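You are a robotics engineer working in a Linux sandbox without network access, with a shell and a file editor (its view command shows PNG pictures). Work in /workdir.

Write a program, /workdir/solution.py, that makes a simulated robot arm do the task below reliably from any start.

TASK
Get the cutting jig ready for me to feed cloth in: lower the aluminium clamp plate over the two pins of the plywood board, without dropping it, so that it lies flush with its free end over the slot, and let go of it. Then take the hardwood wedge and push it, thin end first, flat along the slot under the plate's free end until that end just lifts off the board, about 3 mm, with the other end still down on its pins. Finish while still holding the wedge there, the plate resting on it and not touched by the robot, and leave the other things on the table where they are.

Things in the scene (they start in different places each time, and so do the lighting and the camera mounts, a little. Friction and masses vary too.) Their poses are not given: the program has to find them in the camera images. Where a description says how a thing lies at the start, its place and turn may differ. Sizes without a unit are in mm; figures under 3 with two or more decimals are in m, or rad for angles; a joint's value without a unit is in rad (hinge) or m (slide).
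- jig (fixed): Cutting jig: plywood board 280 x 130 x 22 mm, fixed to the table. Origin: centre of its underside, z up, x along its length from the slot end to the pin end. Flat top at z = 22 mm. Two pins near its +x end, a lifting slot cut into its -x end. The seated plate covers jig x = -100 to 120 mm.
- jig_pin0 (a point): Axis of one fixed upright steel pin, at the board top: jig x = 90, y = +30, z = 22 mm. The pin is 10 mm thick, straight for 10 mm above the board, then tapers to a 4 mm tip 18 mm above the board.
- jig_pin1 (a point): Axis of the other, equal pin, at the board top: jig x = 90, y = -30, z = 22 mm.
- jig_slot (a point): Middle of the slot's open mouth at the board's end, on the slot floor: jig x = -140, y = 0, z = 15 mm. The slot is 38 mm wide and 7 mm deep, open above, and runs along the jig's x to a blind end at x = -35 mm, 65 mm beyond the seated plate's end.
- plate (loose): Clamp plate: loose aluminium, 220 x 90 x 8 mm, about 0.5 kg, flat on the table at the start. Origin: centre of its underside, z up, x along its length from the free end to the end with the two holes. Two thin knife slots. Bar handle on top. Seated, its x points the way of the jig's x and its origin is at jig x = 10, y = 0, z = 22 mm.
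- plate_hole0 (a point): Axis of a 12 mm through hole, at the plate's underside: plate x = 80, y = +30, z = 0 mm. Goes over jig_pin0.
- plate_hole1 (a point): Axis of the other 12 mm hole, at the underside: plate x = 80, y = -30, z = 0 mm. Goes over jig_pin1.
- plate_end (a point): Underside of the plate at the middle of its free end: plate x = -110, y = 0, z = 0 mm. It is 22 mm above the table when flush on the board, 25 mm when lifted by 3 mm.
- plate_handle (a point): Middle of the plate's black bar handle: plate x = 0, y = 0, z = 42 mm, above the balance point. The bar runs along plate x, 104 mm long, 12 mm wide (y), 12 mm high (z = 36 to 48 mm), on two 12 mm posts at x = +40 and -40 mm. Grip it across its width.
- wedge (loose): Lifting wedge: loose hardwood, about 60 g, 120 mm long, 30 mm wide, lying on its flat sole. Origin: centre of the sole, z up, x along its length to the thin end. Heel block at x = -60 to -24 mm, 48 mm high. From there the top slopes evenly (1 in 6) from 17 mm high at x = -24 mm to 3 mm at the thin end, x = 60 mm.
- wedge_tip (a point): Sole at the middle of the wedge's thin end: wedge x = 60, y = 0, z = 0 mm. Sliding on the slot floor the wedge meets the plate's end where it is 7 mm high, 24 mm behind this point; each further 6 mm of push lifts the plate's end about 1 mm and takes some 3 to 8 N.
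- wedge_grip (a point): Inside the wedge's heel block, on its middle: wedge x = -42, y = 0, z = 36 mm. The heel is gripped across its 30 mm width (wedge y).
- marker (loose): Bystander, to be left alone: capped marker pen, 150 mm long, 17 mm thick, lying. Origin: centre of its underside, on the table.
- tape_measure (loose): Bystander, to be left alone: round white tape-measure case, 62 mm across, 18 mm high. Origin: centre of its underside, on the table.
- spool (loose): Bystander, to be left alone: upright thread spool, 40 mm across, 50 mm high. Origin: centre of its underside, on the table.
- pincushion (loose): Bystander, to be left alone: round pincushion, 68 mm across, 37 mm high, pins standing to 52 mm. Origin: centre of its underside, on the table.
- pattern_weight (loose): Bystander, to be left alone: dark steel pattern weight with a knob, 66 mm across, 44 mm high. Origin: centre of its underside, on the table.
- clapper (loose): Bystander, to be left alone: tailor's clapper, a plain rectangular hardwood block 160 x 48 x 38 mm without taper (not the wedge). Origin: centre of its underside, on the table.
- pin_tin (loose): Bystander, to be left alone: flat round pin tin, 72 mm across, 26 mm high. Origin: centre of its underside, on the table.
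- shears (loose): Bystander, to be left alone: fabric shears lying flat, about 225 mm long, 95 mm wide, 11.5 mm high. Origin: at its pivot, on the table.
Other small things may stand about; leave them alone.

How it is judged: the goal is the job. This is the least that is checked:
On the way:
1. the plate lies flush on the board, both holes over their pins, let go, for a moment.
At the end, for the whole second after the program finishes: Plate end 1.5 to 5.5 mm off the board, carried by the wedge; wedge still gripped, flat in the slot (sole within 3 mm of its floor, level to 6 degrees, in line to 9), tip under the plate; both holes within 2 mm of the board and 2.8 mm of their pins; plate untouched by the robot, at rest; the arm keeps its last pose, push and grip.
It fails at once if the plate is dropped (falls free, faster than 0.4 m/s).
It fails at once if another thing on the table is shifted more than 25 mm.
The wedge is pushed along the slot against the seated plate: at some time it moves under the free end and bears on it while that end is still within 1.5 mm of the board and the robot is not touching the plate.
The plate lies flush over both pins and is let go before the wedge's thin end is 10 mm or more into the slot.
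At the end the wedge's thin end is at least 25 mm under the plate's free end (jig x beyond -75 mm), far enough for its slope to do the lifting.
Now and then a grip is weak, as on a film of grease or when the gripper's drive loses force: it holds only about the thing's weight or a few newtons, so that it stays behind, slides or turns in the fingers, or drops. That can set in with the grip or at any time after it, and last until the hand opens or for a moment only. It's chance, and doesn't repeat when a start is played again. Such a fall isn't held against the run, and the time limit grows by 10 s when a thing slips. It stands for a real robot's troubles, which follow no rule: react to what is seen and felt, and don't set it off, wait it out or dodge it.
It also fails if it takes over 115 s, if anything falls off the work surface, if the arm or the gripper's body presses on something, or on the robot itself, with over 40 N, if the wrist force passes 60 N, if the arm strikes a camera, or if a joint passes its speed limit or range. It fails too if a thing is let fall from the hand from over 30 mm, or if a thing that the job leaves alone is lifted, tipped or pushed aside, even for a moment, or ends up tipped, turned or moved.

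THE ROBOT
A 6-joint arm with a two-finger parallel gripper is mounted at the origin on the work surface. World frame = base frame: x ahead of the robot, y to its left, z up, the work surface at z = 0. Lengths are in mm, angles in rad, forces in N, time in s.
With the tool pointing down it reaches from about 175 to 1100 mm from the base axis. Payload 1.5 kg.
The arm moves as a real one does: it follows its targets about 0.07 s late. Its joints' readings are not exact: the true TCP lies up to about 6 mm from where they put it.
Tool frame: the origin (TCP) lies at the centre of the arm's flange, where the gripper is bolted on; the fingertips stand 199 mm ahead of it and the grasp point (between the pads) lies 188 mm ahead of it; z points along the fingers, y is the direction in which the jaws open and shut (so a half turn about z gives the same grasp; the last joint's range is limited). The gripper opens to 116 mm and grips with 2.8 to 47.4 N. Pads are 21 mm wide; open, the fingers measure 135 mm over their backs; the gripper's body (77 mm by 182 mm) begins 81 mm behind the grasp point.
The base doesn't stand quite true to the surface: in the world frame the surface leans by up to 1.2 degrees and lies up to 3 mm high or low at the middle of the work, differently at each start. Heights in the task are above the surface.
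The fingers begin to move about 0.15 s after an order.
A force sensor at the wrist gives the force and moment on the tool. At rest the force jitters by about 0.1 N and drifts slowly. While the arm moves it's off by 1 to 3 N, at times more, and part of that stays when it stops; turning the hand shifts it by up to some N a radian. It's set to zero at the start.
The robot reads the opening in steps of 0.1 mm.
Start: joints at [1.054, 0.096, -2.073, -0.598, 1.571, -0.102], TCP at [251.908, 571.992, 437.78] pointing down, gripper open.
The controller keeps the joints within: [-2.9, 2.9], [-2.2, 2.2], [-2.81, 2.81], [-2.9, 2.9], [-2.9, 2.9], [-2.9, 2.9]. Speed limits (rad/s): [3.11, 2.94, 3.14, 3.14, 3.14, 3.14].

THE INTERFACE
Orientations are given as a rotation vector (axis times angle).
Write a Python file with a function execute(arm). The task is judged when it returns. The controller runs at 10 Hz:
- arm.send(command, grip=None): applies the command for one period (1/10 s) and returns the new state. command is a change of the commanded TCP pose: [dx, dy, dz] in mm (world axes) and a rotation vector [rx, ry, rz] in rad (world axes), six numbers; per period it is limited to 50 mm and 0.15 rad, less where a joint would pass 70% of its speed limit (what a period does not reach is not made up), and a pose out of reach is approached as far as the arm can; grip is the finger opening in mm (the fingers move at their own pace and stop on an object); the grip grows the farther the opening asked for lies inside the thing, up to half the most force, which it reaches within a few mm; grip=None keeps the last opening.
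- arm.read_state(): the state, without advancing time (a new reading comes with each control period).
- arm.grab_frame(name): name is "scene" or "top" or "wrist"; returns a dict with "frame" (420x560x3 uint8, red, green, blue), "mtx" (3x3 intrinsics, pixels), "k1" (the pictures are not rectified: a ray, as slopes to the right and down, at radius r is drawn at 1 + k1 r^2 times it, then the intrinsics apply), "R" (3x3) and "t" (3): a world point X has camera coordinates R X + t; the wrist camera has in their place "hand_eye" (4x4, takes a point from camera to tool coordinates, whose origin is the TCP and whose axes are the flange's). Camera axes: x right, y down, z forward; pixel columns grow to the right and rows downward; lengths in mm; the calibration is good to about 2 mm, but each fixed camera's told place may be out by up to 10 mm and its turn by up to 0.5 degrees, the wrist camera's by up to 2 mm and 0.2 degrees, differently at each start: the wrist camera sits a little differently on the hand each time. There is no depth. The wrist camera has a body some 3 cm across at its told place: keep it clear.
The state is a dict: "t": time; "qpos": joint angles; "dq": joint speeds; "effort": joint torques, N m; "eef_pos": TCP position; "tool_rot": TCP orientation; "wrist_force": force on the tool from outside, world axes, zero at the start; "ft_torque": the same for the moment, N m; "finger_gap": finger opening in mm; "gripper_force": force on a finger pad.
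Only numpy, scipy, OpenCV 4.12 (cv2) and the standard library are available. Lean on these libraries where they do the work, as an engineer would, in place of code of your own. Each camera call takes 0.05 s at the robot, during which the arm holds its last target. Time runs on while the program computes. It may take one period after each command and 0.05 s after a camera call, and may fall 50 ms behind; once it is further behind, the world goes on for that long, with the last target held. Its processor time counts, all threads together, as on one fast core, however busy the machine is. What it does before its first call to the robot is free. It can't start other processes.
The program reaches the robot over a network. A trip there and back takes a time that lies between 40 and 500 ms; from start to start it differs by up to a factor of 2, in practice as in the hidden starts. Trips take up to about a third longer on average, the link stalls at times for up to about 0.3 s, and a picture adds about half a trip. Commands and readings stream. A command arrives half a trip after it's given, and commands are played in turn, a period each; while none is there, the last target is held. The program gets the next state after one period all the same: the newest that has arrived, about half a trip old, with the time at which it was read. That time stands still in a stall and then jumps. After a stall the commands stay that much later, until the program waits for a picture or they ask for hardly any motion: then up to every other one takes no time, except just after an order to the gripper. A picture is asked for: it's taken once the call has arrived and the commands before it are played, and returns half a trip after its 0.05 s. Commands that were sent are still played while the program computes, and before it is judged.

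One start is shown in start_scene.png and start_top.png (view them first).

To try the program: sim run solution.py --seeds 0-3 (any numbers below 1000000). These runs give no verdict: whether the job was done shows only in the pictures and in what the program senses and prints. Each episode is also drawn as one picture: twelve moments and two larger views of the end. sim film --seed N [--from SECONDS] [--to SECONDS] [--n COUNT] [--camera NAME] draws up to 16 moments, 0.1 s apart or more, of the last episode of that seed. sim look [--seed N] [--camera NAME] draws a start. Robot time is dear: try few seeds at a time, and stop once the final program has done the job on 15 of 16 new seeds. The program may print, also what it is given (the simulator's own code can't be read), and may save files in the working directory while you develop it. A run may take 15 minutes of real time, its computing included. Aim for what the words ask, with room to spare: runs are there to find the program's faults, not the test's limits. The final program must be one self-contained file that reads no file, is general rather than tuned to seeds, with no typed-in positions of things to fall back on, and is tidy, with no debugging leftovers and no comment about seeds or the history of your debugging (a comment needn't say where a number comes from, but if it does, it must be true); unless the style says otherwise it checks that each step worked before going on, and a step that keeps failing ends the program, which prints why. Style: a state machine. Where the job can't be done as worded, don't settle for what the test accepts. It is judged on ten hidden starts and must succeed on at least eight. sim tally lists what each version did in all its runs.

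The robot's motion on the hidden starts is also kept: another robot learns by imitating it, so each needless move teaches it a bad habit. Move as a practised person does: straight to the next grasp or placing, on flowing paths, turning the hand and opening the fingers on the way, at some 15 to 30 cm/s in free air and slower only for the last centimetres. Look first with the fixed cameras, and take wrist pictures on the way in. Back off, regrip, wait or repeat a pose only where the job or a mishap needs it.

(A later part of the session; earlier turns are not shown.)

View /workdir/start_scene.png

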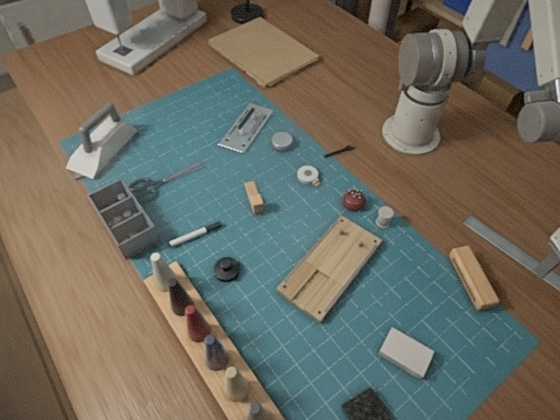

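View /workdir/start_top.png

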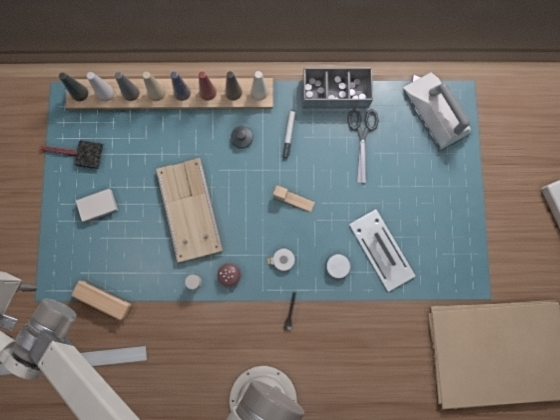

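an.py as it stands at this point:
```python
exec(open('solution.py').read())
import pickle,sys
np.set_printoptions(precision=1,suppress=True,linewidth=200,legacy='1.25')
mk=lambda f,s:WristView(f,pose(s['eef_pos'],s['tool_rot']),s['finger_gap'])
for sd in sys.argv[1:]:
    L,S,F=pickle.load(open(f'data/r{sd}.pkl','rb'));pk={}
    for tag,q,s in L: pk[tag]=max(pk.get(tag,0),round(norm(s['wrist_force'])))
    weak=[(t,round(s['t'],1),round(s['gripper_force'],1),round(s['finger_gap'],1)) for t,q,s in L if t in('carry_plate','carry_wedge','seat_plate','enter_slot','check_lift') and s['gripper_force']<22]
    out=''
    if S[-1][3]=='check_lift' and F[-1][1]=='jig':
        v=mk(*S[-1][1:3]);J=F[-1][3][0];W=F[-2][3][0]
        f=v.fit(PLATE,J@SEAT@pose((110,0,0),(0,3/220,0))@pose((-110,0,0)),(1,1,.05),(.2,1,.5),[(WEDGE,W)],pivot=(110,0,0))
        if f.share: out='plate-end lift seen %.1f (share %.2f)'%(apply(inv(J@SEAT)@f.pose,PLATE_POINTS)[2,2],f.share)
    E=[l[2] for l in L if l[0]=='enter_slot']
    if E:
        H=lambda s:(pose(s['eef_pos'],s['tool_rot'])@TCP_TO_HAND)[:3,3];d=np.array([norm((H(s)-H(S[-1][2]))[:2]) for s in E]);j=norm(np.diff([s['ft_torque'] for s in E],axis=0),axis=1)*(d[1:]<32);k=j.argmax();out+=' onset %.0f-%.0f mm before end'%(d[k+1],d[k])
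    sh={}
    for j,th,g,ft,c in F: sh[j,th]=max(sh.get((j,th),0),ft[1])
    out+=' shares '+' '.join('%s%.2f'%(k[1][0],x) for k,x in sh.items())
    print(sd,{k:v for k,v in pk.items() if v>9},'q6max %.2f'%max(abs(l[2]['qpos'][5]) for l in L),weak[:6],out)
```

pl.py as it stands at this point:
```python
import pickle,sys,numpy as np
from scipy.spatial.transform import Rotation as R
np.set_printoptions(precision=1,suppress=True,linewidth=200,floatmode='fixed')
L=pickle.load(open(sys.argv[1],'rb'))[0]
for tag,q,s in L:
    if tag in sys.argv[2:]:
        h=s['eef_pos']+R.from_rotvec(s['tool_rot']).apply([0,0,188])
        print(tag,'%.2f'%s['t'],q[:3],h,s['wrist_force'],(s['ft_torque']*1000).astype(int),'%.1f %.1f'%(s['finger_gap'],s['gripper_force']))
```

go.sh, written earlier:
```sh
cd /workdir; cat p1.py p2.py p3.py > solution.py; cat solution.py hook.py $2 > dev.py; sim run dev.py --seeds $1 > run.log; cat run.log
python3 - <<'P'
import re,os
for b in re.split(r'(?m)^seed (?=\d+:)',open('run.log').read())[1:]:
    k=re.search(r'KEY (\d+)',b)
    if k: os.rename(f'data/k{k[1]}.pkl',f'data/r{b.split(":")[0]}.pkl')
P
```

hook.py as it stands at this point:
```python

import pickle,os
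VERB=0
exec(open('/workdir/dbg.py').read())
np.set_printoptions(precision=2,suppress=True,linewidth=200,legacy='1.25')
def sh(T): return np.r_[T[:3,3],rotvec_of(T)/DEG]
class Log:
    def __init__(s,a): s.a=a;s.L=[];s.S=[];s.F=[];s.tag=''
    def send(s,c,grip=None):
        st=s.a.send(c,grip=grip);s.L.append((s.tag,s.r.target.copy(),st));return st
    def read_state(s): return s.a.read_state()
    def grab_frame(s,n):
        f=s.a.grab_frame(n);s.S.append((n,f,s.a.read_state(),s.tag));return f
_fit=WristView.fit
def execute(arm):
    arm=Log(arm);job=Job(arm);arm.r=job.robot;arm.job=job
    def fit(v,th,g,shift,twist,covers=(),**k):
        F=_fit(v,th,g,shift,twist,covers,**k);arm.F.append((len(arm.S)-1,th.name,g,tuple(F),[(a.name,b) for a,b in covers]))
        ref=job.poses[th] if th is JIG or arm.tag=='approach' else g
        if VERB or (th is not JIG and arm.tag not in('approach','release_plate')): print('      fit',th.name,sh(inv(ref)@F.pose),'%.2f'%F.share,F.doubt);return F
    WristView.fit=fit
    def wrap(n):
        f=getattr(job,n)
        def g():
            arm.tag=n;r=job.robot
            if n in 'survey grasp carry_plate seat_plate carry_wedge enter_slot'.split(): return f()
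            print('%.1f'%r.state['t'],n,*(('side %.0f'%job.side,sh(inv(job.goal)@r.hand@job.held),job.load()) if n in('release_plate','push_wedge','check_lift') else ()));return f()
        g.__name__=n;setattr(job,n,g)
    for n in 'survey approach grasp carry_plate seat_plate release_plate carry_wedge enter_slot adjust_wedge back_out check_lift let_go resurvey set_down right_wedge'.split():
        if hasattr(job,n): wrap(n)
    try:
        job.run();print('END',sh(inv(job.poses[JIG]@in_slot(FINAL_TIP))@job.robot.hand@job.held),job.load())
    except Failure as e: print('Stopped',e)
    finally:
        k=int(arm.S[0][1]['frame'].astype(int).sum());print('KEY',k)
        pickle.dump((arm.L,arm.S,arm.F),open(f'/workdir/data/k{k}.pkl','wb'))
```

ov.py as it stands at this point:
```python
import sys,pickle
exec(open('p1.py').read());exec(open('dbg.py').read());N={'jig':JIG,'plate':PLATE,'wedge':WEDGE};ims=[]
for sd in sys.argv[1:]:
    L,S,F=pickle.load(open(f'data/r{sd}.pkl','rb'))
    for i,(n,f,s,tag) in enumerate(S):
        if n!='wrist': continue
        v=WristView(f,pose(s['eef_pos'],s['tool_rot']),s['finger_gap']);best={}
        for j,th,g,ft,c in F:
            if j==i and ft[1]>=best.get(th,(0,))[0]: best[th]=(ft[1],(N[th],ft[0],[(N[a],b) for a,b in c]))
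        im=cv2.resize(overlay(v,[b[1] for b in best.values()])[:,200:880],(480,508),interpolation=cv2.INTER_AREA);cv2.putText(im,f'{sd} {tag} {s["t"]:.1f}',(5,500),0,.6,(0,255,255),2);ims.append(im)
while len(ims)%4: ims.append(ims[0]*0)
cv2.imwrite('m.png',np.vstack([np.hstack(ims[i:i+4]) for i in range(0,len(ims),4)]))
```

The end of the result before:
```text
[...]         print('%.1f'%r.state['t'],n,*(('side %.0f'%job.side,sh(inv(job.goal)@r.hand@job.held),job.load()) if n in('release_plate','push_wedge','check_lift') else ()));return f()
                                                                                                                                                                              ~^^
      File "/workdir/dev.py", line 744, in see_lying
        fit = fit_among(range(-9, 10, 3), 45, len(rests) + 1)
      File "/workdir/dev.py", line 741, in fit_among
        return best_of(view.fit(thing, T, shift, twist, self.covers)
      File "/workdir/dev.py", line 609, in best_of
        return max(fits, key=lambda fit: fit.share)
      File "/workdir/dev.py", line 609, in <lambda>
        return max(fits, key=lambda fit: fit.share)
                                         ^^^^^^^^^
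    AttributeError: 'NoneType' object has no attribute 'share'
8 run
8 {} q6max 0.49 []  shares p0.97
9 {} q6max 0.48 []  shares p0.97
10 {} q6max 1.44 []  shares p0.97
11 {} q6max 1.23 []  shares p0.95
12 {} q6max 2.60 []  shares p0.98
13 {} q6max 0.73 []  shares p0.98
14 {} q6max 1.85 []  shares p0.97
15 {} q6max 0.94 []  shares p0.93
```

```bash
cd /workdir; sed -i 's/F.doubt);return F/F.doubt)\n        return F/' hook.py; bash go.sh 8-11 | grep -v -E 'KEY|printed|drawn|approach$' | head -80; python3 an.py 8 9 10 11
```

```text
seed 8: ran (30.37 s, 0.68 s of it while the program computed)
  peaks (forces smoothed over 0.04 s; joint_speed as a share of its limit): {'wrist_N': 24.4, 'joint_speed': 0.31}
          fit plate [-0.    1.55 -0.26  0.13 -0.18 -0.08] 0.94 [0.17 0.09 0.29]
    16.0 release_plate side 0 [ 0.45 -0.06 -1.19 -0.   -0.11  0.01] [-5.92 -4.18  5.55]
     17.1 s: the plate lies flush over its pins
          fit wedge [-1.12  1.25 -2.67 -0.03  2.79 -0.16] 0.98 [0.39 0.23 0.84]
    28.1 check_lift side 0 [42.85 -0.2   0.85 -0.18  0.32 -0.09] [ 5.09 -1.02  9.49]
          fit wedge [ 1.09 -0.22  1.92 -0.13 -0.89  0.34] 1.00 [0.4  0.27 0.9 ]
          fit wedge [ 0.18 -0.05  0.31 -0.25 -0.25  0.16] 1.00 [0.17 0.17 0.28]
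     28.9 s: done: the wedge holds the plate's end about 2.9 mm off the board
    END [-4.5  -0.66  0.52 -0.45 -0.01  0.1 ] [ 5.11 -1.16  9.61]
seed 9: ran (36.7 s, 0.75 s of it while the program computed)
  peaks (forces smoothed over 0.04 s; joint_speed as a share of its limit): {'wrist_N': 27.89, 'joint_speed': 0.35}
          fit plate [ 1.57 -0.02 -0.09  0.12 -0.02 -0.04] 0.98 [0.16 0.08 0.29]
    14.6 release_plate side 3 [-0.1  -0.44  0.55  0.01  0.07  0.03] [-4.22 -0.97  3.17]
     15.8 s: the plate lies flush over its pins
     20.6 s: the wedge is slipping in the fingers
    20.6 set_down
          fit wedge [-7.53  0.75 -5.35 -0.23  8.72  0.48] 0.97 [0.27 0.12 0.57]
          fit wedge [ 0.37 -0.18  1.21 -0.02  0.24 -0.79] 0.90 [0.27 0.14 0.64]
          fit wedge [ 0.67 -0.35  0.07 -0.02  0.06 -0.9 ] 0.87 [0.16 0.11 0.27]
    34.4 check_lift side 3 [46.72 -0.38  0.99 -0.04  0.23 -0.01] [ 3.91 -0.68  5.57]
          fit wedge [ 0.26  0.46  1.55  0.24 -0.73  0.21] 0.85 [0.47 0.27 0.99]
          fit wedge [ 0.4   0.13  0.17  0.39 -0.16 -0.02] 0.88 [0.17 0.15 0.28]
     35.1 s: done: the wedge holds the plate's end about 3.1 mm off the board
    END [-1.08 -1.94  0.18  0.35  0.05 -0.1 ] [ 4.31 -0.62  5.98]
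seed 10: ran (56.3 s, 1.15 s of it while the program computed)
  peaks (forces smoothed over 0.04 s; joint_speed as a share of its limit): {'wrist_N': 35.71, 'joint_speed': 0.36}
          fit plate [ 0.38 -0.51 -0.65  0.16  0.13 -0.12] 0.96 [0.16 0.09 0.29]
    13.5 release_plate side 3 [ 0.16 -0.17  0.72  0.03  0.04  0.02] [-4.87 -1.58  2.94]
     14.8 s: the plate lies flush over its pins
          fit wedge [ 1.4   1.55 -0.58 -0.09 -1.13 -1.42] 0.93 [0.26 0.1  0.56]
          fit wedge [ 1.39  1.51  0.01  0.09 -0.22 -1.41] 0.91 [0.14 0.08 0.25]
    25.4 back_out
     25.4 s: the wedge has not gone in under the plate
          fit wedge [-1.11  1.74 -3.32 -0.05 -2.65  1.87] 0.85 [0.28 0.11 0.59]
    30.1 back_out
     30.1 s: the wedge has not gone in under the plate
          fit wedge [ 0.98 -0.66  1.08 -0.21 -1.04 -0.85] 0.65 [0.38 0.11 0.68]
          fit wedge [ 1.45 -0.83  1.02 -0.16 -0.86 -0.94] 0.90 [0.74 0.1  0.98]
          fit wedge [ 1.47 -0.11 -1.21  0.92 -0.25  0.01] 0.55 [1.05 0.15 0.93]
          fit wedge [-1.76 -0.18  1.49  0.55 -0.15 -0.08] 0.60 [1.05 0.22 0.87]
          fit wedge [ 3.   -1.06  3.4  -0.28  0.3  -1.07] 0.87 [0.62 0.1  0.57]
    34.7 back_out
     34.7 s: the wedge has not gone in under the plate
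          fit wedge [ 0.68  0.08  2.76  0.06 -0.79  0.01] 0.85 [0.56 0.1  0.7 ]
          fit wedge [ 0.57  0.13  1.51  0.03 -1.2   0.04] 0.69 [0.26 0.1  0.29]
    39.3 back_out
     39.3 s: the wedge has not gone in under the plate
          fit wedge [ 0.58 -0.15  1.96  0.07 -0.44 -0.17] 0.65 [0.9  0.11 1.07]
          fit wedge [ 1.74 -0.39  2.81 -0.01 -0.07 -0.21] 0.84 [0.47 0.11 0.88]
          fit wedge [ 0.87 -0.73  2.76  0.08  0.32 -0.14] 0.80 [0.6  0.11 0.99]
          fit wedge [ 2.75 -0.6   1.7  -0.11 -0.7   0.02] 0.77 [0.36 0.09 0.31]
          fit wedge [ 1.64 -0.46 -0.25 -0.02  3.02 -0.27] 0.82 [0.6  0.11 1.13]
    44.1 back_out
     44.1 s: the wedge has not gone in under the plate
          fit wedge [-0.47  1.11 -0.36  0.31 -0.6   0.93] 0.80 [0.42 0.11 0.78]
          fit wedge [-0.51  1.16 -0.06  0.38  0.01  0.98] 0.79 [0.22 0.09 0.28]
    48.9 back_out
     48.9 s: the wedge has not gone in under the plate
          fit wedge [ 0.72 -0.8   1.86 -0.14 -0.61 -0.7 ] 0.71 [1.94 0.12 0.8 ]
          fit wedge [ 3.48 -1.27  7.57 -0.24  0.34 -0.91] 0.89 [0.41 0.13 0.88]
          fit wedge [ 0.86 -0.71  4.34 -0.11 -3.85 -0.58] 0.85 [0.47 0.15 1.02]
          fit wedge [ 1.82 -1.03  2.62 -0.16 -1.49 -0.79] 0.88 [0.47 0.14 0.98]
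          fit wedge [ 2.56 -0.97  9.43 -0.21 -1.81 -0.69] 0.87 [0.45 0.13 0.94]
    53.7 back_out
     53.7 s: the wedge has not gone in under the plate
    Stopped carry_wedge was tried 7 times for the wedge
seed 11: ran (29.57 s, 0.71 s of it while the program computed)
  peaks (forces smoothed over 0.04 s; joint_speed as a share of its limit): {'wrist_N': 24.09, 'joint_speed': 0.33}
          fit plate [ 0.7  -0.67 -0.13 -0.1  -0.08 -0.09] 0.96 [0.16 0.1  0.29]
    13.6 release_plate side 3 [ 0.17 -0.25  0.01 -0.01  0.02  0.02] [-6.52 -1.14  3.69]
     14.7 s: the plate lies flush over its pins
          fit wedge [ 0.86 -0.09 -0.71 -0.06 -0.73  0.16] 0.91 [0.44 0.25 0.95]
          fit wedge [ 0.47  0.18  0.23 -0.1  -0.51  0.32] 0.84 [0.17 0.14 0.28]
    27.4 check_lift side 3 [48.11 -0.02  0.29  0.02  0.12 -0.  ] [ 2.37 -0.25  0.05]
          fit wedge [ 0.01 -0.2  -0.25 -0.03  0.47 -0.1 ] 0.86 [0.46 0.27 1.03]
          fit wedge [ 0.12 -0.23 -0.12 -0.13  0.15 -0.07] 0.84 [0.16 0.13 0.28]
     28.1 s: done: the wedge holds the plate's end about 2.3 mm off the board
    END [-0.49 -1.34 -0.7  -0.11  0.15 -0.09] [ 2.23 -0.1   0.57]
8 {'release_plate': 22, 'enter_slot': 12, 'check_lift': 12} q6max 2.67 [('carry_wedge', 23.3, 10.0, 30.0)] plate-end lift seen 2.7 (share 0.93) onset 13-16 mm before end shares p0.96 p0.94 j1.00 p0.93 w0.96 w0.98 j1.00 w1.00 j0.99
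9 {'release_plate': 12, 'set_down': 30} q6max 0.84 [('carry_wedge', 20.5, 10.5, 30.0), ('carry_wedge', 20.6, 9.4, 30.0), ('carry_wedge', 20.6, 9.4, 30.0)]  onset 21-24 mm before end shares p0.98 p0.98 j0.85 p0.91 w0.85 w0.97 w0.94 w0.90 j0.91 w0.88 j0.81
10 {'release_plate': 13, 'carry_wedge': 14, 'enter_slot': 22, 'back_out': 38} q6max 2.79 []  onset 1-18 mm before end shares p0.97 p0.96 j0.98 p0.98 w0.97 w0.93 j0.52 w0.85 j0.53 w0.90 j0.51 w0.85 j0.53 w0.84 j0.53 w0.80 j0.54 w0.89 j0.56
11 {'release_plate': 25} q6max 2.61 []  onset 20-24 mm before end shares p0.97 p0.96 j0.94 p0.98 w0.93 w0.91 j0.94 w0.86 j0.91
```

```bash
cd /workdir; cat > ov2.py <<'E'
import sys,pickle
exec(open('p1.py').read());exec(open('dbg.py').read());N={'jig':JIG,'plate':PLATE,'wedge':WEDGE};ims=[]
np.set_printoptions(precision=2,suppress=True,linewidth=200,legacy='1.25')
for a in sys.argv[1:]:
    sd,i=a.split(':');i=int(i);L,S,F=pickle.load(open(f'data/r{sd}.pkl','rb'));n,f,s,tag=S[i]
    v=WristView(f,pose(s['eef_pos'],s['tool_rot']),s['finger_gap']);best={}
    for j,th,g,ft,c in F:
        if j==i and ft[1]>=best.get(th,(0,))[0]: best[th]=(ft[1],(N[th],ft[0],[(N[a],b) for a,b in c]));print(a,th,(inv(g)@ft[0])[:3,3],ft[1])
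    im=overlay(v,[b[1] for b in best.values()])[:,240:880].copy();cv2.putText(im,f'{sd} {tag} {s["t"]:.1f}',(5,20),0,.6,(0,255,255),2);ims.append(im)
while len(ims)%3: ims.append(ims[0]*0)
cv2.imwrite('m.png',np.vstack([np.hstack(ims[i:i+3]) for i in range(0,len(ims),3)]))
E
python3 ov2.py 10:3 10:5 10:6 10:7 11:6 11:7; python3 pl.py data/r10.pkl enter_slot back_out 2>/dev/null| head -36;  python3 pl.py data/r9.pkl carry_wedge set_down | awk 'NR%2'
```

View /workdir/m.png

```text
10:3 plate [ 0.38 -0.51 -0.65] 0.9617224880382775
10:3 jig [-0.46  0.68 -0.42] 0.9795918367346939
10:3 jig [ 1.08  0.57 -0.43] 0.9795918367346939
10:3 jig [-1.23  1.43 -0.41] 0.9797979797979798
10:5 wedge [0.02 0.16 0.  ] 0.975
10:5 wedge [-0.01 -0.65  0.  ] 0.975
10:6 wedge [ 1.4   1.55 -0.58] 0.9295774647887324
10:6 jig [-1.52  0.12  0.  ] 0.5153846153846153
10:7 wedge [-1.11  1.74 -3.32] 0.851063829787234
10:7 jig [-1.23 -1.19  0.  ] 0.5271317829457365
11:6 wedge [ 0.86 -0.09 -0.71] 0.9130434782608695
11:6 jig [ 0.62 -0.3   0.01] 0.9393939393939394
11:7 wedge [ 0.01 -0.2  -0.25] 0.855072463768116
11:7 jig [ 0.89  1.15 -0.01] 0.911504424778761
enter_slot 23.42 [717.4 195.1 111.5] [717.3 195.6 112.8] [ 0.6 -1.0 -0.4] [  0  15 -36] 30.0 23.5
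enter_slot 23.51 [719.8 194.8 108.4] [717.3 195.6 112.6] [ 0.6 -0.9 -0.5] [  8  17 -42] 30.0 23.5
enter_slot 23.59 [726.8 193.8  99.1] [717.3 195.6 112.6] [ 0.8 -0.9 -0.6] [  2  13 -48] 30.0 23.5
enter_slot 23.72 [736.3 192.5  86.7] [717.2 195.6 111.0] [ 0.6 -0.7 -0.4] [-11  32 -38] 30.0 23.5
enter_slot 23.81 [743.6 191.5  75.5] [718.2 195.8 107.0] [-0.1 -0.8 -0.1] [-11  55 -49] 30.0 23.5
enter_slot 23.87 [746.6 191.1  66.9] [721.2 196.4 102.7] [ 0.5 -1.0 -0.4] [  0  -2 -45] 30.0 23.5
enter_slot 24.02 [746.9 191.1  61.0] [733.5 195.9  88.3] [ 1.0 -0.8 -0.3] [ -7   0 -49] 30.0 23.5
enter_slot 24.12 [746.8 191.2  57.3] [742.4 193.6  74.8] [ 1.1 -0.7 -0.8] [-10 -42 -46] 30.0 23.5
enter_slot 24.19 [746.8 191.2  54.9] [745.3 192.4  68.1] [ 1.1 -0.8 -1.0] [ -9 -20 -37] 30.0 23.5
enter_slot 24.32 [746.6 191.2  52.6] [746.5 191.6  60.6] [ 1.0 -1.3 -0.5] [ -2  14 -47] 30.0 23.5
enter_slot 24.43 [745.5 191.5  51.1] [747.3 191.7  58.5] [ 0.6 -0.9 -0.3] [  4   6 -29] 30.0 23.5
enter_slot 24.52 [743.5 191.9  50.6] [747.6 191.7  56.9] [ 0.6 -1.1 -0.4] [  2  18 -43] 30.0 23.5
enter_slot 24.62 [741.2 192.4  50.4] [748.2 191.9  55.6] [ 1.3 -0.5  4.1] [246 224 -77] 30.0 23.5
enter_slot 24.72 [738.8 193.0  50.2] [748.5 192.2  55.1] [-0.2 -0.1  4.1] [374 584 -89] 29.8 23.7
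enter_slot 24.81 [736.4 193.5  50.0] [748.4 192.1  55.0] [ 3.3 -0.9  5.9] [ 178 -157 -119] 29.8 23.7
enter_slot 24.92 [733.7 194.1  49.8] [745.4 191.6  52.6] [ 3.3 -1.5  5.4] [  37 -135  -71] 29.8 23.7
enter_slot 25.00 [730.2 194.9  49.6] [743.1 191.2  50.7] [ 3.5 -1.5  5.6] [  38 -220  -83] 29.8 23.7
enter_slot 25.10 [726.4 195.7  49.3] [739.0 190.5  47.8] [ 0.8 -0.6 -1.1] [  6  19 -37] 29.8 23.7
enter_slot 25.23 [722.6 196.5  49.1] [735.2 190.1  47.9] [ 8.3 -3.5 -2.9] [ -626 -1939   -49] 29.8 23.7
enter_slot 25.30 [718.8 197.4  48.9] [734.6 190.7  50.2] [11.8 -4.8 -2.3] [ -920 -2638   -20] 29.8 23.7
enter_slot 25.43 [715.0 198.2  48.7] [733.4 191.2  53.2] [18.7 -7.1  0.6] [-1443 -4025    63] 29.8 23.7
back_out 25.52 [711.5 199.0  48.5] [732.3 191.4  55.3] [23.7 -8.4  2.1] [-1717 -4980    51] 29.8 23.7
back_out 25.61 [712.7 198.7  48.6] [731.3 191.6  57.0] [ 27.2 -10.9   4.7] [-2128 -5632   128] 29.8 23.7
back_out 25.73 [716.5 197.9  48.7] [722.9 194.3  53.8] [-0.0 -1.3  0.6] [-21  13 -48] 29.8 23.7
back_out 25.79 [721.5 196.8  49.0] [715.6 195.5  49.6] [ 3.7 -2.7  9.2] [-182 -336  -44] 29.8 23.7
back_out 25.88 [726.6 195.7  49.2] [713.1 196.7  49.3] [ 1.6 -4.6  2.6] [-858  -45  103] 29.8 23.7
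back_out 25.98 [731.6 194.5  49.4] [713.0 196.7  49.3] [ 2.3 -4.4  3.6] [-753 -207   79] 29.8 23.7
back_out 26.12 [736.7 193.4  49.7] [715.2 196.9  48.7] [ -5.8 -10.6   2.2] [-2140  1635   532] 29.8 23.8
back_out 26.20 [741.7 192.3  49.9] [718.6 197.2  48.2] [ -7.7 -12.1   3.3] [-2547  2169   725] 30.0 23.9
back_out 26.27 [745.5 191.5  50.1] [721.5 196.9  47.9] [ -8.2 -12.0   2.9] [-2491  2169   737] 30.0 24.0
enter_slot 27.93 [720.9 196.5 109.9] [719.5 196.3 110.1] [ 1.0 -1.0 -0.6] [ -3  10 -42] 30.0 23.6
enter_slot 28.19 [723.4 196.2 106.9] [719.8 196.6 110.4] [ 0.5 -1.1 -0.5] [ -7  18 -37] 30.0 23.6
enter_slot 28.28 [730.9 195.0  97.7] [719.8 196.6 110.4] [ 0.8 -1.0 -0.5] [ -6  18 -40] 30.0 23.6
enter_slot 28.40 [739.6 193.8  86.3] [719.9 196.6 110.5] [ 0.5 -0.9 -0.7] [ -3  39 -45] 30.0 23.6
enter_slot 28.46 [744.3 193.1  76.8] [720.7 196.6 110.7] [ 1.0 -0.8  0.2] [ -5  18 -39] 30.0 23.6
enter_slot 28.60 [745.5 193.0  70.0] [728.3 196.5 104.0] [ 1.0 -1.4 -0.3] [ -8  37 -34] 30.0 23.6
carry_wedge 20.51 [640.9 -82.9  33.1] [641.3 -82.6  33.9] [-0.2 -0.6 -0.0] [-7 -6 11] 30.0 10.5
carry_wedge 20.65 [640.9 -82.9  39.5] [641.3 -82.6  33.8] [-0.4 -0.6 -0.1] [  2 -13  16] 30.0 9.4
set_down 20.86 [640.9 -82.9  51.1] [641.3 -82.6  33.8] [-0.5 -0.5 -0.0] [ -1 -13  11] 30.0 9.4
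set_down 21.11 [640.9 -82.9  66.3] [640.1 -82.4  43.6] [-0.8 -0.6 -1.3] [10 17  9] 30.0 9.4
set_down 21.25 [641.7 -83.4  93.7] [642.2 -82.8  53.1] [-0.3 -0.6 -0.6] [ -2 -29   0] 30.0 9.4
set_down 21.43 [643.0 -84.2 108.0] [640.2 -82.3  56.8] [-0.7 -0.7 -1.5] [  0 -26  18] 30.0 9.4
set_down 21.71 [643.1 -84.3 109.1] [638.9 -82.1  92.1] [-0.8 -0.6 -0.6] [2 3 7] 30.0 9.4
set_down 22.46 [642.8 -84.3 106.3] [643.2 -83.1 110.3] [-0.6 -0.5 -0.9] [ 1  8 15] 30.0 9.4
set_down 22.63 [641.5 -84.7  87.6] [643.8 -83.8 110.9] [-0.6 -0.1 -0.3] [ 26 -23   9] 30.0 9.4
set_down 22.83 [641.4 -84.8  68.0] [641.9 -87.6 101.9] [-0.7 -0.5 -0.6] [ 92 -60   6] 30.0 9.4
set_down 23.05 [641.3 -85.0  49.9] [642.1 -85.8  80.5] [-1.2 -1.0 -1.1] [103 -44  -6] 29.8 23.7
set_down 23.24 [641.3 -85.1  41.5] [644.2 -86.2  62.4] [-0.4 -0.7 -0.7] [  78 -125   17] 29.8 23.7
set_down 23.44 [641.3 -85.1  37.3] [642.6 -85.5  46.3] [-0.7 -0.3 -0.8] [  88 -118   12] 29.8 23.7
set_down 23.65 [641.3 -85.1  36.1] [642.8 -85.0  41.1] [ 0.4 -0.2  3.1] [-69 135  17] 29.8 23.7
set_down 23.85 [641.3 -85.1  35.1] [642.8 -85.0  38.9] [ 0.7 -0.5  3.1] [-106  121   29] 29.8 23.7
set_down 24.02 [641.3 -85.1  34.1] [642.3 -84.9  37.6] [-2.4 -0.3 10.8] [ -81 1021  -69] 29.8 23.7
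set_down 24.23 [641.3 -85.1  33.2] [642.9 -85.0  37.5] [-3.2 -0.2 16.6] [-105 1352 -104] 29.8 23.7
set_down 24.40 [642.9 -85.0  38.1] [643.5 -85.2  37.5] [-3.7 -0.3 21.7] [-158 1600 -112] 29.8 23.7
set_down 24.64 [642.9 -85.0  38.1] [644.4 -85.4  37.4] [-4.7  0.0 29.2] [ -99 1963 -139] 30.0 23.8
set_down 24.82 [642.9 -85.0  38.1] [644.0 -85.2  37.1] [-0.6 -0.1 -1.2] [ 97 -81   5] 31.3 0.0
carry_wedge 28.65 [644.7 -86.5  34.5] [645.4 -86.2  35.5] [-0.3 -0.6 -0.2] [ 18 -18  12] 30.0 23.6
carry_wedge 28.84 [644.7 -86.5  40.9] [645.3 -86.3  35.4] [-0.3 -0.6  0.2] [ 36 -15  11] 30.0 23.6
carry_wedge 29.06 [644.7 -86.5  65.4] [645.3 -86.3  35.4] [ 0.0 -0.5  1.0] [  5 -83  15] 30.0 23.6
carry_wedge 29.23 [645.7 -84.4  94.8] [643.8 -85.9  38.9] [-0.5 -0.7 -1.6] [12 -4 16] 30.0 23.6
carry_wedge 29.46 [656.1 -60.1 109.8] [644.2 -86.1  71.9] [ 0.3 -1.0 -0.3] [ -8 -25  18] 30.0 23.6
carry_wedge 29.65 [675.8 -14.2 110.7] [642.8 -84.3  97.8] [-1.2 -1.3 -0.2] [-72  26  10] 30.0 23.6
carry_wedge 29.82 [696.3  33.7 110.2] [652.5 -63.0 110.0] [-1.1 -2.6 -0.6] [-71  35  21] 30.0 23.6
carry_wedge 30.02 [716.9  81.6 109.8] [673.0 -19.0 114.9] [-0.3 -0.3 -0.5] [ -1 -27  16] 30.0 23.6
carry_wedge 30.27 [737.4 129.4 109.3] [698.7  41.0 113.5] [ 0.5 -0.9 -0.4] [ -6 -21  27] 30.0 23.6
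carry_wedge 30.46 [753.7 167.3 109.0] [718.8  86.5 113.2] [-0.5 -1.6 -0.5] [ -7 -25  37] 30.0 23.6
carry_wedge 30.65 [758.0 177.3 108.9] [738.6 131.6 112.9] [-0.2 -0.2 -1.0] [  5 -33  29] 30.0 23.6
```

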